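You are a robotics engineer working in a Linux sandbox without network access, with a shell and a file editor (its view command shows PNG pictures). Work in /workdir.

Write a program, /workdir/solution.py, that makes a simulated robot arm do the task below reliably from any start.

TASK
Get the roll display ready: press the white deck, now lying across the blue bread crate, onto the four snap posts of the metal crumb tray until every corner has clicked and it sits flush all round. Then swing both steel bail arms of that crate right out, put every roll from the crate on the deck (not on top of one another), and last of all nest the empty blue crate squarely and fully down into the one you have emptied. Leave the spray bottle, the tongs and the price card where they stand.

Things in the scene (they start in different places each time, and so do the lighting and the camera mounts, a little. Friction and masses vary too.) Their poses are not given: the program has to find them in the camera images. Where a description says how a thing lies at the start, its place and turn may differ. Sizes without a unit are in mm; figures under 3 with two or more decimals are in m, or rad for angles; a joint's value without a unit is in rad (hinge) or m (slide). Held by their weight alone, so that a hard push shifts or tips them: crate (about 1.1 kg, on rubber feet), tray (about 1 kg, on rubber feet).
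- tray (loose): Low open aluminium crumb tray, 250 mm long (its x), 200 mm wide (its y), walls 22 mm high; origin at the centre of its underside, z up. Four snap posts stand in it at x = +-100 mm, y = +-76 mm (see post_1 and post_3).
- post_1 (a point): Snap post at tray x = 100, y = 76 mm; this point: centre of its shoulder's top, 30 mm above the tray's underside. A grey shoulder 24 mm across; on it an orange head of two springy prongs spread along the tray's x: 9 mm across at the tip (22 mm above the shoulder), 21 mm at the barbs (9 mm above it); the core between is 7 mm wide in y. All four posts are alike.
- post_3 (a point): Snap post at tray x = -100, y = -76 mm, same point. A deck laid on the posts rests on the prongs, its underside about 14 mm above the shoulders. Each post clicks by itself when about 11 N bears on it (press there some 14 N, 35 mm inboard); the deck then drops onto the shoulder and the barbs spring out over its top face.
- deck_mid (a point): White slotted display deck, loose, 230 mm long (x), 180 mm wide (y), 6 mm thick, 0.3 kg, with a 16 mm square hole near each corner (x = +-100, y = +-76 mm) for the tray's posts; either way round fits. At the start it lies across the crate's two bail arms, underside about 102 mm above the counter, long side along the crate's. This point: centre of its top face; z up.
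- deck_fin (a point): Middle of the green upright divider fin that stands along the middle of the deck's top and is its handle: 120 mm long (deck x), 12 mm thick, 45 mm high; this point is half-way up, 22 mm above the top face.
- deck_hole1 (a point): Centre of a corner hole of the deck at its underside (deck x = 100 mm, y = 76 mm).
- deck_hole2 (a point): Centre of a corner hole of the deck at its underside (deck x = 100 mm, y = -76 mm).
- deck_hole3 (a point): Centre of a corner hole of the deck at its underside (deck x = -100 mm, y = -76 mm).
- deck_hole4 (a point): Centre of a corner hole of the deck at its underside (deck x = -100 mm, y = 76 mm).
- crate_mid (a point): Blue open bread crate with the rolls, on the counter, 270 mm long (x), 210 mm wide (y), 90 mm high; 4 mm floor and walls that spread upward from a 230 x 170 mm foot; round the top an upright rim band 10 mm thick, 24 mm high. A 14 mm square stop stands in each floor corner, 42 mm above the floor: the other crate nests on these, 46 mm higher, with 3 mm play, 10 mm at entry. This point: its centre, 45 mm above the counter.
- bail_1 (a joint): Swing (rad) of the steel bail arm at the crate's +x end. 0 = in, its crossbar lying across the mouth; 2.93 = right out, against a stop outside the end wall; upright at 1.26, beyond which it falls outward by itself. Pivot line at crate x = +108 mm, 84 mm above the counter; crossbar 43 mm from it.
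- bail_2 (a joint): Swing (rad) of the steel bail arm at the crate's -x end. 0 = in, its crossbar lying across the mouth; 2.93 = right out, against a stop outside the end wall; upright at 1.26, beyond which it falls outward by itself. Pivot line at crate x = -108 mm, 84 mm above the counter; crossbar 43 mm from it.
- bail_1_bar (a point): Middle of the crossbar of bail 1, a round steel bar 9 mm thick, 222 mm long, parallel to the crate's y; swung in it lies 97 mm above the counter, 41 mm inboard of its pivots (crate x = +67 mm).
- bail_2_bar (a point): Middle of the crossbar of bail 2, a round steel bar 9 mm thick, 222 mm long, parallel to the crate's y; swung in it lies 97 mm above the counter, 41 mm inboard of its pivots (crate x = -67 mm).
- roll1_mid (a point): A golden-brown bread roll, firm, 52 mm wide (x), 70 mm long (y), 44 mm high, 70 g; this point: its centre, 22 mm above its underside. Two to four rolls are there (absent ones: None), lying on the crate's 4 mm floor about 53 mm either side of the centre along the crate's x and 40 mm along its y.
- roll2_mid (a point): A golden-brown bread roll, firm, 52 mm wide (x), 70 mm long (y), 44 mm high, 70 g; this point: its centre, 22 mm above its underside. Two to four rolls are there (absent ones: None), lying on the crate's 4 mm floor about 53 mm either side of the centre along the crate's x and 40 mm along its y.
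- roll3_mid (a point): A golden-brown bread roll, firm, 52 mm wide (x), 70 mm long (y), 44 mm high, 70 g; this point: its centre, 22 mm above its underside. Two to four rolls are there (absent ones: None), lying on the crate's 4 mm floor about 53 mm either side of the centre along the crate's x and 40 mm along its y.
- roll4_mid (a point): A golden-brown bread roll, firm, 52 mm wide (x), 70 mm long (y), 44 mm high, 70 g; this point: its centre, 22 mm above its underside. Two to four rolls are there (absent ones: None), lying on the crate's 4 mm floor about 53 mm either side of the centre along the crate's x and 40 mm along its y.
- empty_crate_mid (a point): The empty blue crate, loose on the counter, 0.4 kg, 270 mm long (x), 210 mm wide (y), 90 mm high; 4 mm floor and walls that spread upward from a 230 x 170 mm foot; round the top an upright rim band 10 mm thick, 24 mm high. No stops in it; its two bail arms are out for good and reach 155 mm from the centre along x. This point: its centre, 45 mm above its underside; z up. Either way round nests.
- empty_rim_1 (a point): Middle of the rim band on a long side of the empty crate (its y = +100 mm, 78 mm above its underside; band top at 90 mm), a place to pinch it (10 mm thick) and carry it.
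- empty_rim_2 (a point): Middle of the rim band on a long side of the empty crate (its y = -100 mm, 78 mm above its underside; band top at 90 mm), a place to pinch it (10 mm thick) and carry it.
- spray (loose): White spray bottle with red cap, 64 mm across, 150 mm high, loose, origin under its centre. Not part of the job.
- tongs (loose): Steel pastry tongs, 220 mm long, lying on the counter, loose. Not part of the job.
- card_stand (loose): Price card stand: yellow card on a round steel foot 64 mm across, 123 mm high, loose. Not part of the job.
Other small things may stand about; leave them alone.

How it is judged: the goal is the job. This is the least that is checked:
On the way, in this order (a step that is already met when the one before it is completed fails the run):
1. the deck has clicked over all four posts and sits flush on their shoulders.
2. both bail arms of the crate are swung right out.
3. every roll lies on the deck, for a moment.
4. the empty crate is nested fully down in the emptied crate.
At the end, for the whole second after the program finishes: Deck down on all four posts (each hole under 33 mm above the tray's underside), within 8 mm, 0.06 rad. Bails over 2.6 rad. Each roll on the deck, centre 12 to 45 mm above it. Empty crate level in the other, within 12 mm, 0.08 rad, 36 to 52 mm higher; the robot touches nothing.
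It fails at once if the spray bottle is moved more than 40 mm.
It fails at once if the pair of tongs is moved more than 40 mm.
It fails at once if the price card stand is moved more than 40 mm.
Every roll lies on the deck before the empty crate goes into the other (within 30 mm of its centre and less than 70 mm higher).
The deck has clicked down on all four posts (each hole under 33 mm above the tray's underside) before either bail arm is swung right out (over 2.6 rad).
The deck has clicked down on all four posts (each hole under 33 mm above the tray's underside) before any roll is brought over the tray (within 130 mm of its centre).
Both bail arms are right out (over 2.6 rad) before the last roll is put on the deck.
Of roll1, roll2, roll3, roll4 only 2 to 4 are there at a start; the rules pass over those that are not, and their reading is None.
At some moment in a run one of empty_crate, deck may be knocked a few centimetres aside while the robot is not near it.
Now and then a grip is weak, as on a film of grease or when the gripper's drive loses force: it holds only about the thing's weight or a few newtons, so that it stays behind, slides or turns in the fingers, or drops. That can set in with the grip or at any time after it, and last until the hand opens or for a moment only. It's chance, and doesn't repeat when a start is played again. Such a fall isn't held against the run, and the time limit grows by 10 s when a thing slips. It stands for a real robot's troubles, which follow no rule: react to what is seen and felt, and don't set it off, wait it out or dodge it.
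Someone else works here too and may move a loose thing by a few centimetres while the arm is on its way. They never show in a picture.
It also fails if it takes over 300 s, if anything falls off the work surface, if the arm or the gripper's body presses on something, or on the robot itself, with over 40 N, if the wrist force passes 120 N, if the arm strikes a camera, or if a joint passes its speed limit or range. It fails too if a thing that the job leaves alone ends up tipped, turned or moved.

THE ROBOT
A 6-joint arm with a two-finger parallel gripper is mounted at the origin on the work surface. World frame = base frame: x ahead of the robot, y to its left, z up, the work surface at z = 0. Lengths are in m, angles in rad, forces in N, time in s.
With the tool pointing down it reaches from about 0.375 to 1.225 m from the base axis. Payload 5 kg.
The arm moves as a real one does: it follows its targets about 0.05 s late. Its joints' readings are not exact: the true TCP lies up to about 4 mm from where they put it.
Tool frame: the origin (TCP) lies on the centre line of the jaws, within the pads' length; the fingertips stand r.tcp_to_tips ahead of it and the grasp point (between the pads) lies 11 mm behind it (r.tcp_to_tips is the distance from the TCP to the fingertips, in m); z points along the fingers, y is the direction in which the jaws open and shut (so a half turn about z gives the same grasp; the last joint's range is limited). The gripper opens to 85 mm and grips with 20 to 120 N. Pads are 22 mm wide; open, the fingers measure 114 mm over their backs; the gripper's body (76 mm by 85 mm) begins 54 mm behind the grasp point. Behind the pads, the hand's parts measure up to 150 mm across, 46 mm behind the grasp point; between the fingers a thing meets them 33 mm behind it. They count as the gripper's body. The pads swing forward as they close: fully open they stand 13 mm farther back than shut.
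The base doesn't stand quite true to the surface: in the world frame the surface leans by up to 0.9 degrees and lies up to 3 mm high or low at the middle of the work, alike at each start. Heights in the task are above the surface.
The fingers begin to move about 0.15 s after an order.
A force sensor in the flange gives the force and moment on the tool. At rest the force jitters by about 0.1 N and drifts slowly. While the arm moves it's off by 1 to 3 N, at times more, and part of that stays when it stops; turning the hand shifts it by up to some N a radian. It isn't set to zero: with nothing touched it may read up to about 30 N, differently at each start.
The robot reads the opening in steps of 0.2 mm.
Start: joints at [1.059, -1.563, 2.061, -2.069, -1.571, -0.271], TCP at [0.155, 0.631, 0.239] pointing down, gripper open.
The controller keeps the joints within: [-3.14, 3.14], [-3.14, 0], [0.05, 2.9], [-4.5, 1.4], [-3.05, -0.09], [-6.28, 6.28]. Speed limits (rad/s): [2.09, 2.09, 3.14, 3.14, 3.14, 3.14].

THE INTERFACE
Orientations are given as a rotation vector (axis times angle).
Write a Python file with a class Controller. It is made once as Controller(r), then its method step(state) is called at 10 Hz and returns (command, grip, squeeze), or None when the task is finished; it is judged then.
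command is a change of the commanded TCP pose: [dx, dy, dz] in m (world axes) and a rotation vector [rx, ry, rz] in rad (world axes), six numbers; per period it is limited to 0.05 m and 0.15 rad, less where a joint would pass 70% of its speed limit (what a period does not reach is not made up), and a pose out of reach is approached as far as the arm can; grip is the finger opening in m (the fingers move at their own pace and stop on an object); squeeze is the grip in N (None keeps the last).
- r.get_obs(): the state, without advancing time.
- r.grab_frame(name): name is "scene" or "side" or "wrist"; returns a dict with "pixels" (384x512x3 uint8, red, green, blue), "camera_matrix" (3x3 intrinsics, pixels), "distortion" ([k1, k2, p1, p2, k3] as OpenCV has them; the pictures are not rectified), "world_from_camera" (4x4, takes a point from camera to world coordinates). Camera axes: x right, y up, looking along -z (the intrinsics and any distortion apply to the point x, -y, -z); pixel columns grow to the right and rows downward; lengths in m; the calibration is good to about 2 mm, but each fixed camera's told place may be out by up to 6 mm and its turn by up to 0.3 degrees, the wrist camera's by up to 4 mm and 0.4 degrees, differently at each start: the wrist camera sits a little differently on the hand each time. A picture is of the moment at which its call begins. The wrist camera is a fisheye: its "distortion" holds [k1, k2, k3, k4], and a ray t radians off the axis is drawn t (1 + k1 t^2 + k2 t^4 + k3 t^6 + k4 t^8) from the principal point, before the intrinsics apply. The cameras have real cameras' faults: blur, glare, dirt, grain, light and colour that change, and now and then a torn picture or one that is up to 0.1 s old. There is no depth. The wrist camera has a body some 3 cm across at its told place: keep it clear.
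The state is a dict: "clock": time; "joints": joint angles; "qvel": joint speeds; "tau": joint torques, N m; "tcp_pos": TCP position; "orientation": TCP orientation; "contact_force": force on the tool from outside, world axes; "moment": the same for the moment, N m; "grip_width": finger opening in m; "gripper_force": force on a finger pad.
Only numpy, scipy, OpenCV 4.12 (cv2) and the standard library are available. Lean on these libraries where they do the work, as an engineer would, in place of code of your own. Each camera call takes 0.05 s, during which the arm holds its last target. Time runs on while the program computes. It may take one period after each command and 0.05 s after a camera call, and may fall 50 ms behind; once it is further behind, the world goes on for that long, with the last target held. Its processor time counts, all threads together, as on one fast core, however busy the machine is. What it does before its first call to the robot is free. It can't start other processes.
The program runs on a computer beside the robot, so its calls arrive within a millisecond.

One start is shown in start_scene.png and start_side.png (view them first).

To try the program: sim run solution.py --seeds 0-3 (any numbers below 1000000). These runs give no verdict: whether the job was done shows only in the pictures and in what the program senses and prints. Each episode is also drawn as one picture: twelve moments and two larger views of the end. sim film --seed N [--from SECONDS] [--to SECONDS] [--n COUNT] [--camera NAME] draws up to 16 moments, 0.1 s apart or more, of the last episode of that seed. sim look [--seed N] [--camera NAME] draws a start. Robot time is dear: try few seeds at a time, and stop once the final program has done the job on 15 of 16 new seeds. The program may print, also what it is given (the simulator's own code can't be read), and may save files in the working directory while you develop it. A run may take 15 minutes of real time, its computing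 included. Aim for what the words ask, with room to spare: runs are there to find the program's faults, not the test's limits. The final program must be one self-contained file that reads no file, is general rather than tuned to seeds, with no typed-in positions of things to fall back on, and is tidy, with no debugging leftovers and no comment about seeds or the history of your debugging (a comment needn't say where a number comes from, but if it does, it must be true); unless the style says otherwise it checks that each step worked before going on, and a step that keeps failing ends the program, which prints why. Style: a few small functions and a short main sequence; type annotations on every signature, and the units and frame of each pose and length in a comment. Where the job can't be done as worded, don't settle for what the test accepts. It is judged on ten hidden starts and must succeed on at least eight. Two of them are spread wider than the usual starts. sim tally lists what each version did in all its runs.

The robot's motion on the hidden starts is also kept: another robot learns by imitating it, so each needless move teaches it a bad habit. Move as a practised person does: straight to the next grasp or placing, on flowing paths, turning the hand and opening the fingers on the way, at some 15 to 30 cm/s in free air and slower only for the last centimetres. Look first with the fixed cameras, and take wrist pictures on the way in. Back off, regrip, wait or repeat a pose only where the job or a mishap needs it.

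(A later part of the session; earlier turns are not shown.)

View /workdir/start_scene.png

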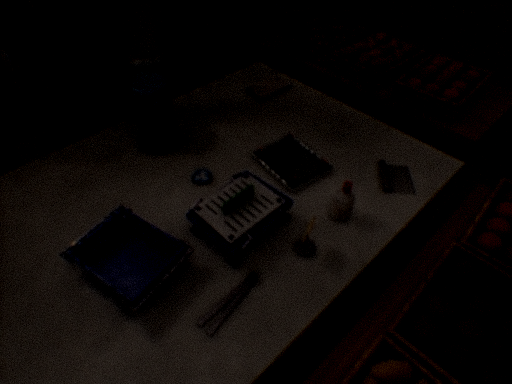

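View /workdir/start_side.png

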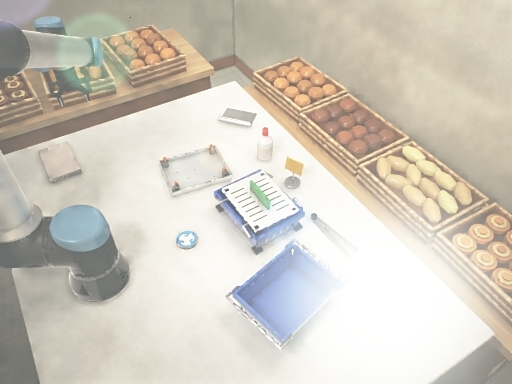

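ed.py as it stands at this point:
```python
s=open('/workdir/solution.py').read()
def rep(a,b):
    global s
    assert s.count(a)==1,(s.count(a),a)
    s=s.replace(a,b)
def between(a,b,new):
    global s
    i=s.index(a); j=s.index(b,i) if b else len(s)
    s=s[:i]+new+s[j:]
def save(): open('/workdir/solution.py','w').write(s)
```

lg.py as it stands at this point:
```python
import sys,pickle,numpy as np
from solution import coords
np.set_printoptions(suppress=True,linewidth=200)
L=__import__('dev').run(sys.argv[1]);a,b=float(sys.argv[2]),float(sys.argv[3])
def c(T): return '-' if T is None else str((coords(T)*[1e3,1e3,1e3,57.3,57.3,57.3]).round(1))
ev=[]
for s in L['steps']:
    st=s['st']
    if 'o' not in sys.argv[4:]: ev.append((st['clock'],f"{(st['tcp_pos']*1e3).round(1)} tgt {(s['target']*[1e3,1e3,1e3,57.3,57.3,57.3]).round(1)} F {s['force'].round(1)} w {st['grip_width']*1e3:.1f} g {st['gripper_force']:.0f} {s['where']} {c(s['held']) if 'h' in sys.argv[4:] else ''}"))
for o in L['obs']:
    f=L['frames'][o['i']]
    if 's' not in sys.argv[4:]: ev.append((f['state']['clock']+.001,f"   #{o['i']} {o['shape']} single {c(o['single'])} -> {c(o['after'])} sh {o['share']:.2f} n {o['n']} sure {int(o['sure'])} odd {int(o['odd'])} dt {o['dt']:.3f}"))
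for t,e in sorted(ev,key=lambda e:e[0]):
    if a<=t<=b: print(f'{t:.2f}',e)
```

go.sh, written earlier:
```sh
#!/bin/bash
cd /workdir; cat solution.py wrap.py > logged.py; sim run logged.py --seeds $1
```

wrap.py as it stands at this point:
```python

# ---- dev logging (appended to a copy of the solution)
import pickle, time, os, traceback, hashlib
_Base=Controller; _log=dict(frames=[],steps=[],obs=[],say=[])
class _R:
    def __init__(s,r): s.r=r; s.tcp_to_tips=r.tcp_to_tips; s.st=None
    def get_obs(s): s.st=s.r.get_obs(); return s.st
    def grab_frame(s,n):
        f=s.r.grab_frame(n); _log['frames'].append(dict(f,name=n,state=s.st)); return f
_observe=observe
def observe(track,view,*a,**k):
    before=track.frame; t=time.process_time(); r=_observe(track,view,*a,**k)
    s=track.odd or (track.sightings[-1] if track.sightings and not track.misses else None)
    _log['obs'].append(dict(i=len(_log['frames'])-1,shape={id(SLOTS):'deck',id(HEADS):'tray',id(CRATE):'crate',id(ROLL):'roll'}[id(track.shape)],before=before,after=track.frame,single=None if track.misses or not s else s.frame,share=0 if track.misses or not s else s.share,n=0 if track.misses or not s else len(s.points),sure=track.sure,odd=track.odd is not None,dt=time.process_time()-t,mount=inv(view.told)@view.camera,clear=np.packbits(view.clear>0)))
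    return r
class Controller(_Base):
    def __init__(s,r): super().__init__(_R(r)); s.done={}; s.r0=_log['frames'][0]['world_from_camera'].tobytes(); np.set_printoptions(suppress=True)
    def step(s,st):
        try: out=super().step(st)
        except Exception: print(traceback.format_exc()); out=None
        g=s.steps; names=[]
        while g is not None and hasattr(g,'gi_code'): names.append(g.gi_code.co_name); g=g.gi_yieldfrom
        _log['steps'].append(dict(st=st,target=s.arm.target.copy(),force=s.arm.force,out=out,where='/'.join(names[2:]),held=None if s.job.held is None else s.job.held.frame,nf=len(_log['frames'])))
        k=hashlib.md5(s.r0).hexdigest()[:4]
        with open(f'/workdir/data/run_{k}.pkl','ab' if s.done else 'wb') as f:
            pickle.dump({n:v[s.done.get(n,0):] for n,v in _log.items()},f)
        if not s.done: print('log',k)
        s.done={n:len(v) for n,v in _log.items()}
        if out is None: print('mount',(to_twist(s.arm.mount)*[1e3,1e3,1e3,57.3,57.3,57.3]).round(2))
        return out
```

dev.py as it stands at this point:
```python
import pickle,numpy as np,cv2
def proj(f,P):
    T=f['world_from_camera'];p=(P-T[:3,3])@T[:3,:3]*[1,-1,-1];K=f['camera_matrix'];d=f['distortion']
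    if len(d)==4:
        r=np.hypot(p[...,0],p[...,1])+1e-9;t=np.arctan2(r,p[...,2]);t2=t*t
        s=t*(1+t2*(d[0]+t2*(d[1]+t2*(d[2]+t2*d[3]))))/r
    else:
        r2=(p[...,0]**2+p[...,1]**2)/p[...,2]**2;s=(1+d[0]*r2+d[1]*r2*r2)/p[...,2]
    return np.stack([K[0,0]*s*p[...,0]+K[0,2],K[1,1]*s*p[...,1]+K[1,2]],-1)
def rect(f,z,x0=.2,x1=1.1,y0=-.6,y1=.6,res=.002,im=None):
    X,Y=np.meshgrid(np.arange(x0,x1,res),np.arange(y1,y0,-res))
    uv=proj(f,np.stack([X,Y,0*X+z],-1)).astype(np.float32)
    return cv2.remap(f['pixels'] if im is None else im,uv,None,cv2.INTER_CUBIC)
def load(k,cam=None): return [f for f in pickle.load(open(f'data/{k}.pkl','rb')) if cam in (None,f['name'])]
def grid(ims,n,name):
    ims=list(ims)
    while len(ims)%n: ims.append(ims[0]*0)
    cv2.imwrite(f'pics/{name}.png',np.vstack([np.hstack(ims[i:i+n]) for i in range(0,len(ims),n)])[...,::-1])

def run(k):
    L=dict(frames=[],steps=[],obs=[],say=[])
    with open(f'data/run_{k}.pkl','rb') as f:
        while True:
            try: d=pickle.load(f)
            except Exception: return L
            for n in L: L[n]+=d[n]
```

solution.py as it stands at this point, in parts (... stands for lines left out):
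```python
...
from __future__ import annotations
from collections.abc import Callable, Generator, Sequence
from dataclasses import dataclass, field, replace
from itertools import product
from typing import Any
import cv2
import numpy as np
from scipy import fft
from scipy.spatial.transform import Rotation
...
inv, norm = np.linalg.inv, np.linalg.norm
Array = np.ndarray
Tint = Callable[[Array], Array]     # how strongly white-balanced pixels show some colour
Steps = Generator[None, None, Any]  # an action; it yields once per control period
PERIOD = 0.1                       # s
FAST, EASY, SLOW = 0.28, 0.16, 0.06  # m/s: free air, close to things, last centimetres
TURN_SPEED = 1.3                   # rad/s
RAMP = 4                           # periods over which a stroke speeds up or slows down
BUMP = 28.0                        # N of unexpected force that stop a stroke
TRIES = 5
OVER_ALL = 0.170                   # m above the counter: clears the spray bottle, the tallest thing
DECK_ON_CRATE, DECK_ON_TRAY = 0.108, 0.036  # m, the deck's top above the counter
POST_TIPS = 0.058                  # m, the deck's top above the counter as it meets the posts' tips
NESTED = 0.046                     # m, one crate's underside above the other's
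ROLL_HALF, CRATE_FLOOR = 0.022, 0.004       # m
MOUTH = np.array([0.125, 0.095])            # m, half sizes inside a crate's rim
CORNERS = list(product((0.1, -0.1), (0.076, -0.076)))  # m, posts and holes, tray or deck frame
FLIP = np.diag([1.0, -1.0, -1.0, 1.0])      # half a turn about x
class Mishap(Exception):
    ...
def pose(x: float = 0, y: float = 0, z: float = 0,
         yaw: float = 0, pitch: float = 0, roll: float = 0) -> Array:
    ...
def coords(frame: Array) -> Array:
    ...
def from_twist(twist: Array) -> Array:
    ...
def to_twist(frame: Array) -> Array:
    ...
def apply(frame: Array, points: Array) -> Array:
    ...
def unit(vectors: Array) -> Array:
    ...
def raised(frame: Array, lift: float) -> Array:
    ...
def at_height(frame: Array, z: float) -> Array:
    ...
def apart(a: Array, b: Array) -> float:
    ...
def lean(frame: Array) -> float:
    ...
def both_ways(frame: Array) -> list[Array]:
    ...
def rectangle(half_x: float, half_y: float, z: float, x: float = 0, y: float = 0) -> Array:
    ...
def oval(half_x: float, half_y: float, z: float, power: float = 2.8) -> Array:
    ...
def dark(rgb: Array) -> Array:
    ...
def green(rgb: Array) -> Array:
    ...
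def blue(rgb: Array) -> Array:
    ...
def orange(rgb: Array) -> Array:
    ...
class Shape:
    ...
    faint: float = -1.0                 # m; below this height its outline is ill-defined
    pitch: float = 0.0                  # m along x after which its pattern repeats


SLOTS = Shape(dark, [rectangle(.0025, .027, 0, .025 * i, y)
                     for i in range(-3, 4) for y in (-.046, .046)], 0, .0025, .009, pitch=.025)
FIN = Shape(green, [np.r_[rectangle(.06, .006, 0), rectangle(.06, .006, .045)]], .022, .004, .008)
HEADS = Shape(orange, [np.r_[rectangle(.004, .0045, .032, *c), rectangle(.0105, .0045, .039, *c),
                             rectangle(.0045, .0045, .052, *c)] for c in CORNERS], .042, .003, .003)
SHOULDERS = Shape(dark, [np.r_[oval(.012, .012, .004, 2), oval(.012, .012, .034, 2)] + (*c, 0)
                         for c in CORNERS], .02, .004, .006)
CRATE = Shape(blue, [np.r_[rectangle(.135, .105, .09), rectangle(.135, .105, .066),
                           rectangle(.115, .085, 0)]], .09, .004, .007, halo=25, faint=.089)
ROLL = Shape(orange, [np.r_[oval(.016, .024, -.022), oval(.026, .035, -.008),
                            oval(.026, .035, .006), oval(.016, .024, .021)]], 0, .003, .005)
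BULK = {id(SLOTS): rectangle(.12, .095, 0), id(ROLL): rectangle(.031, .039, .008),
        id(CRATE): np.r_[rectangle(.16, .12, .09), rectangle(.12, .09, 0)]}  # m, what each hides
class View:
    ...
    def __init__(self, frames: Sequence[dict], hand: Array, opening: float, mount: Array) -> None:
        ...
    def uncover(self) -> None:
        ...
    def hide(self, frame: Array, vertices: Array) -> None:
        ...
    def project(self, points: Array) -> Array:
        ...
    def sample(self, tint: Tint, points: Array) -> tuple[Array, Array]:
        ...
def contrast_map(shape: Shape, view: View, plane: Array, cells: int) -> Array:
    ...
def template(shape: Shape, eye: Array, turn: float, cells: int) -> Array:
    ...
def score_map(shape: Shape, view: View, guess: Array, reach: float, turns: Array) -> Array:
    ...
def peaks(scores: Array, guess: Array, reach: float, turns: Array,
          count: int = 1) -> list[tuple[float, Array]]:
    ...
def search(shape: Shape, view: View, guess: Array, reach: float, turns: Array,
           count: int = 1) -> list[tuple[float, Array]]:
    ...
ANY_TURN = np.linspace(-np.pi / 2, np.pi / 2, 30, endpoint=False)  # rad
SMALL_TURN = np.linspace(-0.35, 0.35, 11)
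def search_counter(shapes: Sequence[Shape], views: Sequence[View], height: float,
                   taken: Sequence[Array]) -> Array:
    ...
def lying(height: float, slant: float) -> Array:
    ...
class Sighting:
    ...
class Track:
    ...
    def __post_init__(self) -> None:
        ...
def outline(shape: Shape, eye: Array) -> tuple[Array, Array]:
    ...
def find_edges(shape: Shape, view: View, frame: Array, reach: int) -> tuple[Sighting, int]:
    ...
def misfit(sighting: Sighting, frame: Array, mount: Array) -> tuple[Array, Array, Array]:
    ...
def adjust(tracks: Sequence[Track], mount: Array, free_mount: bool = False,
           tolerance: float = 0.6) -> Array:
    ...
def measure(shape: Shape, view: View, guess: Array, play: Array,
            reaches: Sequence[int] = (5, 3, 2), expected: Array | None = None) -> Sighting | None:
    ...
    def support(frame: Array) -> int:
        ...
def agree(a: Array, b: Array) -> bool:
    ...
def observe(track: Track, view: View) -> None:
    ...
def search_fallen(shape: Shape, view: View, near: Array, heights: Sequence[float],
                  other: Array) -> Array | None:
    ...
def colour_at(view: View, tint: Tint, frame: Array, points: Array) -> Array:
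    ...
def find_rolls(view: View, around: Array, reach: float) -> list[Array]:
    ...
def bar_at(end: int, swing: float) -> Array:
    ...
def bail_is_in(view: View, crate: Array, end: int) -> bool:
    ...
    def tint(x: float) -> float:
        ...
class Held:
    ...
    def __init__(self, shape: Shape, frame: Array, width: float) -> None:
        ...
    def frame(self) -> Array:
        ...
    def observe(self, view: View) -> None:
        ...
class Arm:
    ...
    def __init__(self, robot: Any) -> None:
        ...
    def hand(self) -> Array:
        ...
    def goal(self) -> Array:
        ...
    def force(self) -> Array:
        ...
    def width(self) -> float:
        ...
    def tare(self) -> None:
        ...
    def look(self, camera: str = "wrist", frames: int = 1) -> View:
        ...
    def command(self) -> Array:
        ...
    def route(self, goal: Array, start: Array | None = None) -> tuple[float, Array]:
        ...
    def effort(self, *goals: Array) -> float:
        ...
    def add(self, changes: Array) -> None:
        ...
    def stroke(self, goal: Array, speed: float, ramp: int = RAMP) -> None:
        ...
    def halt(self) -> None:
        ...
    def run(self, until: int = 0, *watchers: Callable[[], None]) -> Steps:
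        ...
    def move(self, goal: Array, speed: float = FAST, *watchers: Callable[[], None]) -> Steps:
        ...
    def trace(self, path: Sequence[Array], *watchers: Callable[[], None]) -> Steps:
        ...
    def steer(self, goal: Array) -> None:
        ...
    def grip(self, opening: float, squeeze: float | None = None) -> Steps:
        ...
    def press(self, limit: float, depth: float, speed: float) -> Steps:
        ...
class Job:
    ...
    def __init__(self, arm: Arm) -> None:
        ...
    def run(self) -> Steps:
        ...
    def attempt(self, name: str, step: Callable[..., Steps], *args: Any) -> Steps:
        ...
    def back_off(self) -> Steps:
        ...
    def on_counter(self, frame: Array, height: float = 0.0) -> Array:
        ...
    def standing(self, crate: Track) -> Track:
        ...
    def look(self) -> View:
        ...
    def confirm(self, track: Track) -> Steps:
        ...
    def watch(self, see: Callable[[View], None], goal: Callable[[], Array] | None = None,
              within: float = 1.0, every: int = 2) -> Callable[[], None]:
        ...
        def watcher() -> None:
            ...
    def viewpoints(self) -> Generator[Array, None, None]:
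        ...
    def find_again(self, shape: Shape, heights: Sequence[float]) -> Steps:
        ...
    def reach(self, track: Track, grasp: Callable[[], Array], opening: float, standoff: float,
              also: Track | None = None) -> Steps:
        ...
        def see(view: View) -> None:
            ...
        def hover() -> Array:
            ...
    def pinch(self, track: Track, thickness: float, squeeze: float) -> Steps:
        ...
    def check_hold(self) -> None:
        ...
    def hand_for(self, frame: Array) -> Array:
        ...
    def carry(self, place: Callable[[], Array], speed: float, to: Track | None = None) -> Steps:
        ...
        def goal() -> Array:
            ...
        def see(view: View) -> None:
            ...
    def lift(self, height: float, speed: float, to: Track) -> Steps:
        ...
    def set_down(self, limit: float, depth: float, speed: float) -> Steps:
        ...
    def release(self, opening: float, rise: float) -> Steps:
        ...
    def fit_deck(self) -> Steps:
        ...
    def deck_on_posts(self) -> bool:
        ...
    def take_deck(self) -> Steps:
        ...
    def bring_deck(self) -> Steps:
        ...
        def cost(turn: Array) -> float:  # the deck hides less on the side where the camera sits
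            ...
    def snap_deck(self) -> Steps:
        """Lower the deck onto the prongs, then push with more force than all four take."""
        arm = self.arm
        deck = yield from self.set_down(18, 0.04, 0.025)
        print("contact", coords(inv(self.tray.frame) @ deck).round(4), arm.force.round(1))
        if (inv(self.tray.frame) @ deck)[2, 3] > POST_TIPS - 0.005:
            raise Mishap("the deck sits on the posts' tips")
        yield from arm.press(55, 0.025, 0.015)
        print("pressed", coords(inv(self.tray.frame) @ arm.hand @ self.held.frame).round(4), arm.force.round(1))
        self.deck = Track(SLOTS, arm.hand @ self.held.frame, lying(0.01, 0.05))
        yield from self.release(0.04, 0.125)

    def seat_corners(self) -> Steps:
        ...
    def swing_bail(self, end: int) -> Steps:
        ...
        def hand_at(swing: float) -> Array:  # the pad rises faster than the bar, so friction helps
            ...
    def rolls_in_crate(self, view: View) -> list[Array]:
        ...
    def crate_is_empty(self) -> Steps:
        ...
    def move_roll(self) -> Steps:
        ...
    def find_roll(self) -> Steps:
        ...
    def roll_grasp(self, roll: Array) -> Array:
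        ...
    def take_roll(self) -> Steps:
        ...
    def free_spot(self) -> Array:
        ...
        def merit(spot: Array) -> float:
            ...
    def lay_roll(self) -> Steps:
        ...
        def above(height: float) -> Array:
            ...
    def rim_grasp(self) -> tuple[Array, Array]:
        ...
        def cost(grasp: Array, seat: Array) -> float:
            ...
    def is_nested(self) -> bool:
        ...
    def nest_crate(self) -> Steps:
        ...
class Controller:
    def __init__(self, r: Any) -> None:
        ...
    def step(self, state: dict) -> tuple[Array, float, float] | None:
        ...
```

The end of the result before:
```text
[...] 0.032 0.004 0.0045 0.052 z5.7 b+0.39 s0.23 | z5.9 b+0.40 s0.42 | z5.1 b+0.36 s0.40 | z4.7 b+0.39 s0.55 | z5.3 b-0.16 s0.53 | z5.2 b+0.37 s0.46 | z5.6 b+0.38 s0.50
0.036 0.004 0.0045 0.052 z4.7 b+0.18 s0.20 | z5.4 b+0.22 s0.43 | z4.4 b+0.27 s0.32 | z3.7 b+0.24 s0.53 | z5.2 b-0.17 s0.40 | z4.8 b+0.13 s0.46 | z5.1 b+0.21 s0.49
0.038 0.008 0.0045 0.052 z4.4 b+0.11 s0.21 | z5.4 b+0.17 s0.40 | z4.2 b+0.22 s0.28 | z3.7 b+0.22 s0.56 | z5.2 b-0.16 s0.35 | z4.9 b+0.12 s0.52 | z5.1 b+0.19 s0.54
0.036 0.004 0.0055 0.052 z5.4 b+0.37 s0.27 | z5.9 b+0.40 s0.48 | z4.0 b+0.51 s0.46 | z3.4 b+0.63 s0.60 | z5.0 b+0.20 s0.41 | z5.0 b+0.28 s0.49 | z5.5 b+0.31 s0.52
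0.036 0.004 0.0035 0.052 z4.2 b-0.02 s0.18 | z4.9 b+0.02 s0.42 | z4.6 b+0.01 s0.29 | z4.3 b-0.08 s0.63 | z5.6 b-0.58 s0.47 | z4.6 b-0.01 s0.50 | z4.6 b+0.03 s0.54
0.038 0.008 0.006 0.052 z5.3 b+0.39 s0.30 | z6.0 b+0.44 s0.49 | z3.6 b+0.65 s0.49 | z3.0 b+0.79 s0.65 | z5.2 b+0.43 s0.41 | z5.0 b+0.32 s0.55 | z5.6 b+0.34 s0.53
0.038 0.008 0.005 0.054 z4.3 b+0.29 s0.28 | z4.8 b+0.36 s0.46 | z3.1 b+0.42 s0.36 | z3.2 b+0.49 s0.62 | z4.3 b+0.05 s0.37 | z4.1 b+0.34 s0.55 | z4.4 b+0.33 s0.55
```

```bash
cd /workdir; python3 - <<'E'
from ed import *
between("HEADS = Shape","SHOULDERS",'''HEADS = Shape(orange, [np.r_[rectangle(.004, .004, .036, *c), rectangle(.0105, .004, .039, *c),
                             rectangle(.0045, .004, .053, *c)] for c in CORNERS], .042, .003, .003)
''')
save()
E
wc solution.py; time ./go.sh 0-2
```

```text
 1126  6812 55973 solution.py
seed 0: stopped at 54.38 s: the program stopped with an error, or used up its computing time (54.38 s, 0.23 s of it while the program computed)
  peaks (forces smoothed over 0.04 s; joint_speed as a share of its limit): {'wrist_N': 57.39, 'joint_speed': 0.53}
  printed:
    Traceback (most recent call last):
      File "/workdir/logged.py", line 1152, in step
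        pickle.dump({n:v[s.done.get(n,0):] for n,v in _log.items()},f)
        ~~~~~~~~~~~^^^^^^^^^^^^^^^^^^^^^^^^^^^^^^^^^^^^^^^^^^^^^^^^^^^
    OSError: [Errno 27] File too large
    log 3c49
    contact [ 0.0001 -0.0007  0.045   3.1416  0.0004  0.0015] [-6.1  4.4 26.5]
    pressed [ 0.0004 -0.0019  0.0343 -3.1414  0.0028  0.005 ] [-9.6 10.8 59.4]
    seated [-0.0001 -0.0023  0.0352 -3.1406 -0.0026  0.0083]
    roll down [0.044 0.049 0.028 3.142 0.    0.   ] [-1.5  1.1  7.6] 0.056375
    laid [0.047 0.049 0.022 3.135 0.001 0.002]
    roll down [-0.044  0.049  0.024 -3.142 -0.    -0.   ] [ 0.   0.6 10.7] 0.05412
    laid [-0.045  0.05   0.021 -3.122  0.001  0.001]
    roll down [ 0.044 -0.049  0.026 -3.142 -0.    -0.001] [ 1.4  1.  13.1] 0.054939999999999996
    laid [ 0.042 -0.048  0.022  3.127 -0.     0.003]
    roll down [-0.044 -0.049  0.024 -3.142 -0.001 -0.001] [-2.   1.5 17.5] 0.05699
    laid [-0.042 -0.046  0.02   3.137  0.    -0.001]
    nested? [ 0.4702  0.225   0.0044 -1.9522 -0.      0.0025]
seed 1: stopped at 53.03 s: the program stopped with an error, or used up its computing time (53.03 s, 0.57 s of it while the program computed)
  peaks (forces smoothed over 0.04 s; joint_speed as a share of its limit): {'wrist_N': 58.07, 'joint_speed': 0.6}; upsets: ['deck knocked at 44.2 s']
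  printed:
    Traceback (most recent call last):
      File "/workdir/logged.py", line 1152, in step
        pickle.dump({n:v[s.done.get(n,0):] for n,v in _log.items()},f)
        ~~~~~~~~~~~^^^^^^^^^^^^^^^^^^^^^^^^^^^^^^^^^^^^^^^^^^^^^^^^^^^
    OSError: [Errno 27] File too large
    log 5e6f
    contact [-0.     -0.0003  0.0464 -0.0001 -0.0001 -0.0007] [-3.7  2.7 18.8]
    pressed [ 0.0001 -0.0012  0.0347  0.0002 -0.0019 -0.0035] [-11.3  15.8  59.7]
    seated [-0.0002 -0.002   0.0357  0.0011 -0.     -0.0097]
    roll down [-0.044 -0.049  0.024  3.142  0.     0.001] [-0.6  1.1 13.9] 0.05371
    laid [-0.045 -0.053  0.02  -3.123  0.    -0.   ]
    roll down [ 0.044 -0.049  0.025  0.    -0.001 -0.001] [-1.9  1.4 17. ] 0.053915
    laid [ 0.043 -0.048  0.02   0.027  0.001 -0.   ]
    roll down [-0.044  0.049  0.024  0.    -0.    -0.001] [ 0.4  2.5 15.9] 0.055555
    laid [-0.042  0.05   0.02   0.006 -0.002 -0.   ]
    nested? [-0.4984 -0.0488  0.0016  0.277  -0.      0.0006]
    45.6 s, trying to nest the empty crate: it slipped out of the fingers
    nested? [-0.4872 -0.0401 -0.0008  0.3337  0.0008 -0.0044]
seed 2: stopped at 48.53 s: the program stopped with an error, or used up its computing time (48.53 s, 0.28 s of it while the program computed)
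  peaks (forces smoothed over 0.04 s; joint_speed as a share of its limit): {'wrist_N': 55.98, 'joint_speed': 0.56}; upsets: ['tray was moved 19 mm at 8.6 s']
  printed:
    Traceback (most recent call last):
      File "/workdir/logged.py", line 1152, in step
        pickle.dump({n:v[s.done.get(n,0):] for n,v in _log.items()},f)
        ~~~~~~~~~~~^^^^^^^^^^^^^^^^^^^^^^^^^^^^^^^^^^^^^^^^^^^^^^^^^^^
    OSError: [Errno 27] File too large
    
    During handling of the above exception, another exception occurred:
    
    Traceback (most recent call last):
      File "/workdir/logged.py", line 1151, in step
        with open(f'/workdir/data/run_{k}.pkl','ab' if s.done else 'wb') as f:
             ~~~~^^^^^^^^^^^^^^^^^^^^^^^^^^^^^^^^^^^^^^^^^^^^^^^^^^^^^^^
    OSError: [Errno 27] File too large
    log 2b13
    contact [ 0.0003 -0.0004  0.0543 -3.1416  0.0008  0.0011] [-8.6 12.7 41.5]
    10.1 s, trying to fit the deck: the deck sits on the posts' tips
    contact [ 0.0003 -0.0005  0.0449 -3.1415  0.0009  0.0011] [-4.6  4.4 24.6]
    pressed [ 0.0002 -0.001   0.0339 -3.1414  0.0027  0.003 ] [-12.7  13.1  57.7]
    seated [-0.0002 -0.0017  0.0348 -3.1415 -0.0014  0.0039]
    roll down [ 0.044  0.049  0.026  3.142 -0.    -0.001] [-3.1  4.3 19.8] 0.056785
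    laid [0.045 0.05  0.02  3.132 0.002 0.   ]
    roll down [-0.044  0.049  0.026 -3.142  0.     0.   ] [-0.4  0.8  7.7] 0.055965
    laid [-0.049  0.048  0.02  -3.137  0.001 -0.001]
    roll down [ 0.044 -0.049  0.022 -3.142 -0.001 -0.001] [ 0.6  3.4 14.7] 0.053505
    laid [ 0.041 -0.049  0.02   3.133  0.001 -0.   ]
    nested? [ 0.3073  0.2482  0.0037 -0.9302  0.0003  0.0018]
seed 0 drawn, picture: /workdir/pics/film_21_0.png
seed 1 drawn, picture: /workdir/pics/film_21_1.png
seed 2 drawn, picture: /workdir/pics/film_21_2.png
3 run

real	3m56.119s
user	0m0.091s
sys	0m0.027s
```

```bash
cd /workdir; python3 - <<'E'
w=open('wrap.py').read()
w=w.replace("dict(f,name=n,state=s.st)","dict(f,name=n,state=s.st,pixels=cv2.imencode('.jpg',f['pixels'],[cv2.IMWRITE_JPEG_QUALITY,96,cv2.IMWRITE_JPEG_SAMPLING_FACTOR,cv2.IMWRITE_JPEG_SAMPLING_FACTOR_444])[1])")
open('wrap.py','w').write(w)
d=open('dev.py').read().replace("            for n in L: L[n]","            for fr in d['frames']:\n                if fr['pixels'].ndim<3: fr['pixels']=cv2.imdecode(fr['pixels'],1)\n            for n in L: L[n]")
open('dev.py','w').write(d)
E
sq(){ sed 's/single//; s/  */ /g; s/ dt.*//; s/\[ /[/g'; }
python3 lg.py 3c49 5 12.5 o | sq; python3 lg.py 3c49 8.8 10 s | cut -c1-100|sq; echo; python3 lg.py 2b13 6 17 o | sq; echo; python3 lg.py 3c49 52 56 s h| sq | sed 's/nest_crate//'; python3 lg.py 5e6f 44.3 45.7 s h | sq | sed 's/nest_crate//'
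```

```text
5.53 #12 tray [521.2 -388.6 3.9 4.5 -0.3 0. ] -> [521.1 -388.4 3.5 4.4 -0.3 0.2] sh 0.92 n 101 sure 1 odd 0
5.78 #13 tray [521.4 -388.5 4.8 4.6 -0.4 -0. ] -> [521.2 -388.4 4. 4.5 -0.4 0.1] sh 0.97 n 104 sure 1 odd 0
6.03 #14 tray [521.3 -388.7 4.9 4.4 -0.3 0.1] -> [521.3 -388.4 4.3 4.5 -0.5 0.1] sh 0.94 n 103 sure 1 odd 0
6.18 #15 tray [521.8 -388.5 4.8 4.5 -0.3 0.1] -> [521.4 -388.4 4.5 4.6 -0.5 0.1] sh 0.94 n 103 sure 1 odd 0
6.43 #16 tray [522.8 -388.8 4.3 4.8 -0.4 0.2] -> [521.6 -388.5 4.5 4.6 -0.5 0.1] sh 0.96 n 104 sure 1 odd 0
6.68 #17 tray [523. -388.6 3.4 5.1 -0.5 0.3] -> [521.7 -388.5 4.4 4.6 -0.5 0.2] sh 0.95 n 104 sure 1 odd 0
6.93 #18 tray [522.3 -388.5 3.7 4.9 -0.4 0.3] -> [521.8 -388.5 4.3 4.7 -0.6 0.2] sh 0.95 n 104 sure 1 odd 0
7.08 #19 tray [521.3 -389.5 3.2 4.8 -0.3 0.2] -> [521.8 -388.5 4.2 4.7 -0.6 0.3] sh 0.94 n 104 sure 1 odd 0
7.23 #20 tray [520.6 -389.8 3.2 4.6 -0.2 0.3] -> [521.7 -388.6 4.2 4.7 -0.6 0.3] sh 0.98 n 95 sure 1 odd 0
7.38 #21 tray [520.4 -389.9 3.6 4.3 -0.1 0.2] -> [521.6 -388.6 4.3 4.7 -0.6 0.3] sh 0.99 n 78 sure 1 odd 0
7.53 #22 tray [519.6 -390.1 3.7 4.3 -0.2 0.3] -> [521.6 -388.6 4.3 4.7 -0.6 0.3] sh 1.00 n 78 sure 1 odd 0
7.68 #23 tray [518.6 -390.6 3. 4.3 -0.1 0.2] -> [521.5 -388.6 4.4 4.6 -0.5 0.3] sh 1.00 n 78 sure 1 odd 0
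7.83 #24 tray [518.7 -390.7 2.4 4. 0. -0. ] -> [521.5 -388.6 4.4 4.6 -0.5 0.3] sh 1.00 n 52 sure 1 odd 0
7.98 #25 tray [517.8 -391.9 2.3 3.8 0.1 -0.1] -> [521.4 -388.6 4.4 4.6 -0.5 0.3] sh 1.00 n 52 sure 1 odd 0
8.13 #26 tray [516.9 -392.3 2.9 4.1 0.1 -0.1] -> [521.4 -388.6 4.4 4.6 -0.5 0.3] sh 0.96 n 52 sure 1 odd 0
8.28 #27 tray [516.9 -392.2 2.4 4. 0. -0.1] -> [521.4 -388.6 4.4 4.6 -0.5 0.3] sh 0.90 n 52 sure 1 odd 0
12.23 #32 deck [517.6 -393.5 38.5 -175.9 0.4 0.3] -> [517.6 -393.5 38.5 -175.9 0.4 0.3] sh 1.00 n 138 sure 0 odd 0
12.38 #33 deck [517.5 -393.5 38.6 -175.9 -0. 0.2] -> [517.5 -393.5 38.5 -175.9 0.2 0.3] sh 1.00 n 151 sure 1 odd 0
8.88 [521.5 -376.9 176.3] tgt [518.1 -390.2 150.1 4.4 -0.7 0.3] F [9.3 1.3 -2.8] w 11.
8.97 [519.1 -387.2 159.4] tgt [516.9 -390.8 123.9 4.4 -0.7 0.4] F [9.7 -1.2 -1.1] w 11.
9.12 [517.8 -391.2 136.3] tgt [516. -391.4 104.4 4.4 -0.7 0.4] F [10.2 0.1 0.7] w 11.
9.22 [516.2 -390.9 112.9] tgt [515.6 -391.6 91.1 4.4 -0.7 0.4] F [8.4 0.3 -3.7] w 11.
9.32 [515.4 -391.1 96.4] tgt [515.5 -391.6 84.5 4.4 -0.7 0.4] F [9.8 1. -3. ] w 11.
9.43 [515.2 -391.2 86.8] tgt [515.5 -391.6 82. 4.4 -0.7 0.4] F [-0. 0. 0.] w 11.3 g
9.53 [515.2 -391.3 82.5] tgt [515.5 -391.6 79.5 4.4 -0.7 0.4] F [1. -0.1 -0.7] w 11.
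9.62 [515.3 -391.4 80.3] tgt [515.5 -391.6 77. 4.4 -0.7 0.4] F [1.1 0. 0.5] w 11.3 g
9.72 [515.3 -391.4 77.9] tgt [515.5 -391.6 74.5 4.4 -0.7 0.4] F [0.4 -0.5 -0.4] w 11.
9.82 [515.3 -391.4 75.4] tgt [515.5 -391.6 72. 4.4 -0.7 0.4] F [1.1 -0.3 0.1] w 11.
9.93 [515.3 -391.4 72.9] tgt [515.5 -391.6 69.5 4.4 -0.7 0.4] F [0.9 -0.2 0.5] w 11.

6.13 #15 tray [515.9 -347.1 4.7 -7.4 -0.2 0. ] -> [516.2 -347.1 4.1 -7.3 -0.3 0.1] sh 0.94 n 104 sure 1 odd 0
6.28 #16 tray [516.5 -347.7 4.3 -7.3 -0.2 0.1] -> [516.3 -347.2 4.2 -7.3 -0.3 0.1] sh 0.96 n 104 sure 1 odd 0
6.53 #17 tray [517.7 -347.8 4.1 -6.9 -0.2 0.2] -> [516.4 -347.3 4.1 -7.2 -0.3 0.1] sh 0.96 n 104 sure 1 odd 0
6.78 #18 tray [517.8 -348.3 4.5 -6.9 -0.3 0.2] -> [516.5 -347.4 4.1 -7.2 -0.4 0.1] sh 0.97 n 104 sure 1 odd 0
6.93 #19 tray [516.6 -348.9 4.2 -7. -0.4 0.2] -> [516.6 -347.6 4.2 -7.2 -0.4 0.1] sh 0.99 n 104 sure 1 odd 0
7.08 #20 tray [515.9 -349.6 4.3 -7.1 -0.4 0.1] -> [516.6 -347.8 4.2 -7.1 -0.4 0.1] sh 0.95 n 104 sure 1 odd 0
7.23 #21 tray [515. -349.2 4.5 -7.3 -0. 0.1] -> [516.5 -347.9 4.3 -7.1 -0.4 0.1] sh 0.97 n 98 sure 1 odd 0
7.38 #22 tray [514.6 -349. 4.3 -7.3 -0.3 0.1] -> [516.4 -347.9 4.4 -7.2 -0.4 0.1] sh 0.95 n 78 sure 1 odd 0
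7.53 #23 tray [514.2 -349.1 5.1 -7.5 -0.1 -0. ] -> [516.4 -347.9 4.5 -7.2 -0.3 0.1] sh 1.00 n 78 sure 1 odd 0
7.68 #24 tray [513.5 -350. 4.2 -7.7 -0.1 0. ] -> [516.3 -348. 4.6 -7.2 -0.3 0.1] sh 1.00 n 78 sure 1 odd 0
7.83 #25 tray [513.3 -350. 4.3 -7.8 -0.1 0. ] -> [516.2 -348. 4.6 -7.2 -0.3 0.1] sh 1.00 n 59 sure 1 odd 0
7.98 #26 tray [513. -351.4 3. -8.1 0.1 -0.1] -> [516.2 -348.1 4.6 -7.2 -0.3 0.1] sh 1.00 n 52 sure 1 odd 0
8.13 #27 tray [512.4 -352.1 2.8 -8. 0. -0.1] -> [516.1 -348.1 4.6 -7.3 -0.3 0.1] sh 0.94 n 52 sure 1 odd 0
8.28 #28 tray [511.9 -352.5 1.5 -8.2 0. -0.1] -> [516.1 -348.2 4.6 -7.3 -0.3 0. ] sh 0.94 n 52 sure 1 odd 0
8.43 #29 tray [511.2 -353.1 0.6 -7.8 -0. -0. ] -> [516.1 -348.2 4.6 -7.3 -0.3 0. ] sh 0.98 n 52 sure 0 odd 1
12.63 #41 tray [531.2 -360.2 3. -7.4 -0.3 0.1] -> [531.2 -360.2 3. -7.4 -0.3 0.1] sh 0.97 n 104 sure 0 odd 0
12.78 #42 tray [531.5 -359.7 3.5 -7.6 -0.3 0.1] -> [531.3 -360. 3.3 -7.5 -0.3 0.1] sh 0.98 n 104 sure 1 odd 0
12.93 #43 tray [531.6 -359.2 3.8 -7.8 -0.3 0.1] -> [531.5 -359.7 3.5 -7.6 -0.3 0.1] sh 0.97 n 104 sure 1 odd 0
13.08 #44 tray [531.6 -359.2 3.2 -7.8 -0.3 0.1] -> [531.5 -359.5 3.5 -7.6 -0.4 0.1] sh 0.96 n 104 sure 1 odd 0
13.23 #45 tray [531.4 -359.5 2.8 -7.8 -0.3 0.1] -> [531.5 -359.5 3.4 -7.7 -0.4 0.1] sh 0.95 n 99 sure 1 odd 0
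13.38 #46 tray [531.2 -359.1 3.4 -7.6 -0.3 0.1] -> [531.5 -359.5 3.3 -7.7 -0.4 0.1] sh 1.00 n 59 sure 1 odd 0
13.53 #47 tray [531.1 -359.7 2.6 -7.8 -0.3 0.1] -> [531.4 -359.5 3.2 -7.7 -0.4 0.1] sh 1.00 n 52 sure 1 odd 0
13.68 #48 tray [531.5 -359.3 2.9 -7.7 -0.3 0.1] -> [531.4 -359.5 3.2 -7.7 -0.4 0.1] sh 1.00 n 52 sure 1 odd 0
13.83 #49 tray [531.6 -361.3 2.4 -8.1 -0.3 0.1] -> [531.4 -359.6 3.1 -7.7 -0.4 0.1] sh 0.90 n 52 sure 1 odd 0
13.98 #50 tray [530.7 -360.5 2.3 -7.8 -0.3 0.1] -> [531.3 -359.7 3. -7.7 -0.4 0.1] sh 0.92 n 52 sure 1 odd 0
14.13 #51 tray [531.3 -359.9 2.7 -7.9 -0.3 0.1] -> [531.3 -359.8 2.9 -7.7 -0.4 0.1] sh 0.90 n 52 sure 1 odd 0

52.02 [372.4 307.1 122.2] tgt [372.2 307.1 100.2 -25.8 -0.3 0.3] F [-1. 0.1 0.6] w 40.0 g 0 /reach/run -
52.12 [372.3 307.1 107.1] tgt [372.3 307.2 88.9 -25.8 -0.3 0.3] F [-1.3 0.3 0.2] w 40.0 g 0 /reach/run -
52.23 [372.2 307.1 93.8] tgt [372.4 307.3 81.3 -25.8 -0.3 0.3] F [-1.1 1.1 -0.7] w 40.0 g 0 /reach/run -
52.33 [372.2 307.2 84.5] tgt [372.4 307.3 77.6 -25.8 -0.3 0.3] F [-1.7 -0.3 -0.2] w 40.0 g 0 /pinch/grip -
52.42 [372.2 307.2 79. ] tgt [372.4 307.3 77.6 -25.8 -0.3 0.3] F [-1.7 -0.6 0.2] w 40.0 g 0 /pinch/grip -
52.52 [372.2 307.2 77.3] tgt [372.4 307.3 77.6 -25.8 -0.3 0.3] F [-1. -0.4 0. ] w 34.0 g 0 /pinch/grip -
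52.62 [372.4 307.3 77.5] tgt [372.4 307.3 77.6 -25.8 -0.3 0.3] F [-0.7 -0.1 0.1] w 19.3 g 0 /pinch/grip -
52.73 [372.8 307.4 77.8] tgt [372.4 307.3 77.6 -25.8 -0.3 0.3] F [-1.1 -0.5 5. ] w 8.0 g 99 /pinch/grip -
52.83 [372.7 307.4 77.8] tgt [372.4 307.3 83.9 -25.8 -0.3 0.3] F [0. 0.1 3.3] w 8.0 g 98 /lift/move/run [-0.3 99.7 -76.3 0. 0. -0. ]
52.92 [372. 307.1 80.6] tgt [372.4 307.3 96.7 -25.8 -0.3 0.3] F [-1.1 -0.5 -4. ] w 8.0 g 98 /lift/move/run [0.9 100.7 -79.5 -0. -1.3 -0.6]
53.08 [371.8 307. 90.2] tgt [372.4 307.3 115.8 -25.8 -0.3 0.3] F [-1.8 0.3 -4.2] w 8.0 g 98 /lift/move/run [0.9 100.7 -79.5 -0. -1.3 -0.6]
53.17 [371.9 307. 106.3] tgt [372.4 307.3 141.2 -25.8 -0.3 0.3] F [-0.2 -0.4 -3. ] w 8.0 g 98 /lift/move/run [0.7 100.4 -79.4 0.1 -1. -0.8]
53.33 [371.7 307. 128.7] tgt [372.4 307.3 166.7 -25.8 -0.3 0.3] F [-2. 0.4 -5.4] w 8.0 g 98 /lift/move/run [0.7 100.4 -79.4 0.1 -1. -0.8]
53.42 [372.2 307.2 154.5] tgt [372.4 307.3 192.2 -25.8 -0.3 0.3] F [-0.9 1.3 -3. ] w 8.0 g 98 /lift/move/run [0.7 100.3 -79.5 0. -0.9 -0.8]
53.58 [371.8 307. 179.8] tgt [372.4 307.3 217.6 -25.8 -0.3 0.3] F [-1.9 0.2 -6.6] w 8.0 g 98 /lift/move/run [0.7 100.3 -79.5 0. -0.9 -0.8]
53.67 [372.2 307.2 205.5] tgt [374.1 300.9 236.6 -27.6 -0.3 0.3] F [0. 0.7 -3.3] w 8.0 g 98 /carry/move/run [-1.7 101.1 -75.9 0.2 0.1 -0.2]
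53.83 [372.9 303.7 227.5] tgt [377.3 287.7 249.1 -31.2 -0.3 0.3] F [-2.4 -0.3 -6.1] w 8.0 g 98 /carry/move/run [-1.4 101.2 -76.2 0.1 0.1 -0.2]
53.98 [375.5 293.6 243.1] tgt [382.2 268.1 255.2 -36.7 -0.3 0.3] F [-1.3 0.6 -5.5] w 8.0 g 98 /carry/move/run [-1.4 101.2 -76.2 0.1 0.1 -0.2]
54.08 [379.9 277.1 252.4] tgt [388.3 242. 254.8 -43.8 -0.3 0.2] F [-0.5 1.3 -3. ] w 8.0 g 98 /carry/move/run [-0.5 101.9 -76. -0.1 0.3 0.2]
54.23 [385.5 253.9 254.9] tgt [394.4 216. 254.4 -51. -0.3 0.1] F [-0.6 2.3 -3.1] w 8.0 g 98 /carry/move/run [-0.5 101.9 -76. -0.1 0.3 0.2]
44.31 [329.5 342.3 122.9] tgt [329.4 342.1 101. -62.5 0. 0.2] F [0.2 0.7 0. ] w 40.0 g 0 /reach/run -
44.41 [329.5 342.2 107.9] tgt [329.5 342.1 89.8 -62.5 0. 0.2] F [0.1 -0.1 -0.8] w 40.0 g 0 /reach/run -
44.51 [329.3 342.1 94.7] tgt [329.5 342.1 82.4 -62.5 0. 0.2] F [0.5 0.8 -1. ] w 40.0 g 0 /reach/run -
44.61 [329.4 342.1 85.5] tgt [329.5 342.1 78.6 -62.5 0. 0.2] F [0.3 0.4 -0.9] w 40.0 g 0 /pinch/grip -
44.71 [329.4 342. 80.1] tgt [329.5 342.1 78.6 -62.5 0. 0.2] F [-0. 0.1 -1.5] w 40.0 g 0 /pinch/grip -
44.81 [329.4 342.1 78.4] tgt [329.5 342.1 78.6 -62.5 0. 0.2] F [0.5 0.4 -1.4] w 34.0 g 0 /pinch/grip -
44.91 [329.5 342.1 78.6] tgt [329.5 342.1 78.6 -62.5 0. 0.2] F [0.3 -0.1 -0.4] w 19.3 g 0 /pinch/grip -
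45.01 [329.8 342.3 78.9] tgt [329.5 342.1 78.6 -62.5 0. 0.2] F [-0.7 0.2 3.3] w 8.0 g 98 /pinch/grip -
45.11 [329.8 342.3 78.9] tgt [329.5 342.1 85. -62.5 0. 0.2] F [0.4 0.3 2.9] w 8.0 g 98 /lift/move/run [0. 99.7 -76.3 -0. -0. -0. ]
45.21 [329.3 342. 81.7] tgt [329.5 342.1 97.6 -62.5 0. 0.2] F [-0.1 0.3 -4.1] w 9.0 g 49 /lift/move/run [1.4 101.6 -78.8 -0.1 -0.1 -0.6]
45.36 [329.1 341.9 91.3] tgt [329.5 342.1 116.6 -62.5 0. 0.2] F [0.1 0.7 -3.2] w 9.4 g 22 /lift/move/run [1.4 101.6 -78.8 -0.1 -0.1 -0.6]
45.46 [329.2 342. 107.4] tgt [329.5 342.1 142. -62.5 0. 0.2] F [-0.2 0.2 -0.9] w 6.6 g 0 /lift/move/run [-5.3 98. -93.2 -1.1 3. -2.1]
45.61 [329.2 341.9 129.8] tgt [329.2 341.9 129.8 -62.5 0.1 0.1] F [1.1 -0.6 -1.7] w 0.0 g 0 back_off/grip -
```

```bash
cd /workdir; rm data/run_*; sed -i 's/> POST_TIPS - 0.005:/> POST_TIPS - 0.0075:/' solution.py; sed -i '/print("roll down"/d; /print("laid"/d' solution.py; time ./go.sh 0-3
```

```text
seed 0: ran (60.06 s, 0.36 s of it while the program computed)
  peaks (forces smoothed over 0.04 s; joint_speed as a share of its limit): {'wrist_N': 55.95, 'joint_speed': 0.53}; upsets: ['empty_crate knocked at 58.5 s']
  printed:
    log 3c49
    contact [ 0.     -0.0006  0.045   3.1415  0.0002  0.0014] [-7.2  4.  25.3]
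    pressed [ 0.0002 -0.0018  0.0341 -3.1414  0.0027  0.0048] [-8.8 10.6 58.9]
    seated [-0.0003 -0.0021  0.035  -3.141  -0.0029  0.0068]
    nested? [ 0.4704  0.2248  0.0042 -1.9527 -0.      0.0026]
    crate down [-0.0004 -0.0012  0.041  -3.1413 -0.0009  0.0025] [-10.9   7.4  49.5]
    nested? [ 0.0003  0.0009  0.0412 -3.1343  0.0039 -0.0092]
    mount [-0.94 -1.83  0.76  0.04  0.15  0.48]
seed 1: ran (53.78 s, 0.18 s of it while the program computed)
  peaks (forces smoothed over 0.04 s; joint_speed as a share of its limit): {'wrist_N': 60.4, 'joint_speed': 0.59}; upsets: ['deck knocked at 44.2 s']
  printed:
    log 5e6f
    contact [ 0.0002 -0.0006  0.0452 -0.     -0.0006 -0.0014] [-6.8  6.2 27.7]
    pressed [ 0.0001 -0.0011  0.0345  0.0002 -0.0022 -0.0036] [-12.4  15.9  62.7]
    seated [-0.0002 -0.0017  0.0358  0.0011 -0.0007 -0.0057]
    nested? [-0.5002 -0.0506  0.001   0.2815 -0.0009  0.0024]
    crate down [ 0.0011  0.0009  0.0461  0.0001 -0.0023  0.0017] [-18.    8.   57.2]
    nested? [ 0.0011  0.001   0.0456 -0.0046 -0.0026  0.0052]
    mount [ 2.36 -1.78  0.47  0.05  0.07  0.43]
seed 2: ran (65.1 s, 0.2 s of it while the program computed)
  peaks (forces smoothed over 0.04 s; joint_speed as a share of its limit): {'wrist_N': 71.7, 'joint_speed': 0.56}; upsets: ['tray was moved 19 mm at 8.5 s', 'deck knocked at 58.8 s']
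  printed:
    log 2b13
    contact [ 0.0006 -0.0006  0.0546 -3.1415  0.0013  0.0015] [-10.   13.6  47.9]
    10.0 s, trying to fit the deck: the deck sits on the posts' tips
    contact [ 0.0004 -0.0005  0.0451 -3.1415  0.001   0.0012] [-5.9  4.3 26.5]
    pressed [ 0.0002 -0.0011  0.0342 -3.1414  0.0029  0.0031] [-13.   13.3  59. ]
    seated [-0.0002 -0.0017  0.0352  3.1414 -0.0028  0.0039]
    nested? [ 0.3057  0.248  -0.0009 -0.9296 -0.0001 -0.0011]
    crate down [-0.0002 -0.0008  0.0483  0.0001  0.0005 -0.002 ] [-1.3 -0.4  8.5]
    nested? [ 0.0007 -0.0006  0.0576 -0.0244  0.0137 -0.0416]
    57.9 s, trying to nest the empty crate: the crate is not squarely down
    nested? [ 0.0007 -0.0006  0.0576 -0.0244  0.0137 -0.0416]
    crate down [-0.0002 -0.0003  0.0458  0.0001  0.0007 -0.0009] [-30.6   8.1  66.7]
    nested? [-0.0019 -0.0035  0.0421 -0.0018 -0.0032  0.0163]
    mount [-1.27 -1.77 -0.09 -0.16 -0.19  0.14]
seed 3: ran (55.2 s, 0.2 s of it while the program computed)
  peaks (forces smoothed over 0.04 s; joint_speed as a share of its limit): {'wrist_N': 60.36, 'joint_speed': 0.57}; upsets: ['tray was moved 25 mm at 4.9 s', 'deck knocked at 36.8 s']
  printed:
    log d05b
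    contact [-0.     -0.0002  0.0465  3.1415 -0.0001  0.0005] [-6.6  1.8 18.3]
    pressed [ 0.0009 -0.0015  0.0346 -3.1415  0.004   0.004 ] [-10.6  11.7  63.2]
    seated [ 0.0006 -0.002   0.0359  3.1413  0.002   0.0013]
    46.0 s, trying to move a roll: the hand ran into something
    47.6 s, trying to move a roll: the hand ran into something
    49.4 s, trying to move a roll: the hand ran into something
    51.2 s, trying to move a roll: the hand ran into something
    53.1 s, trying to move a roll: the hand ran into something
    Stopping: could not move a roll in 5 tries
    mount [ 0.1  -1.2   0.88 -0.04  0.08  0.33]
seed 0 drawn, picture: /workdir/pics/film_25_0.png
seed 1 drawn, picture: /workdir/pics/film_25_1.png
seed 2 drawn, picture: /workdir/pics/film_25_2.png
seed 3 drawn, picture: /workdir/pics/film_25_3.png
4 run

real	4m54.420s
user	0m0.051s
sys	0m0.033s
```

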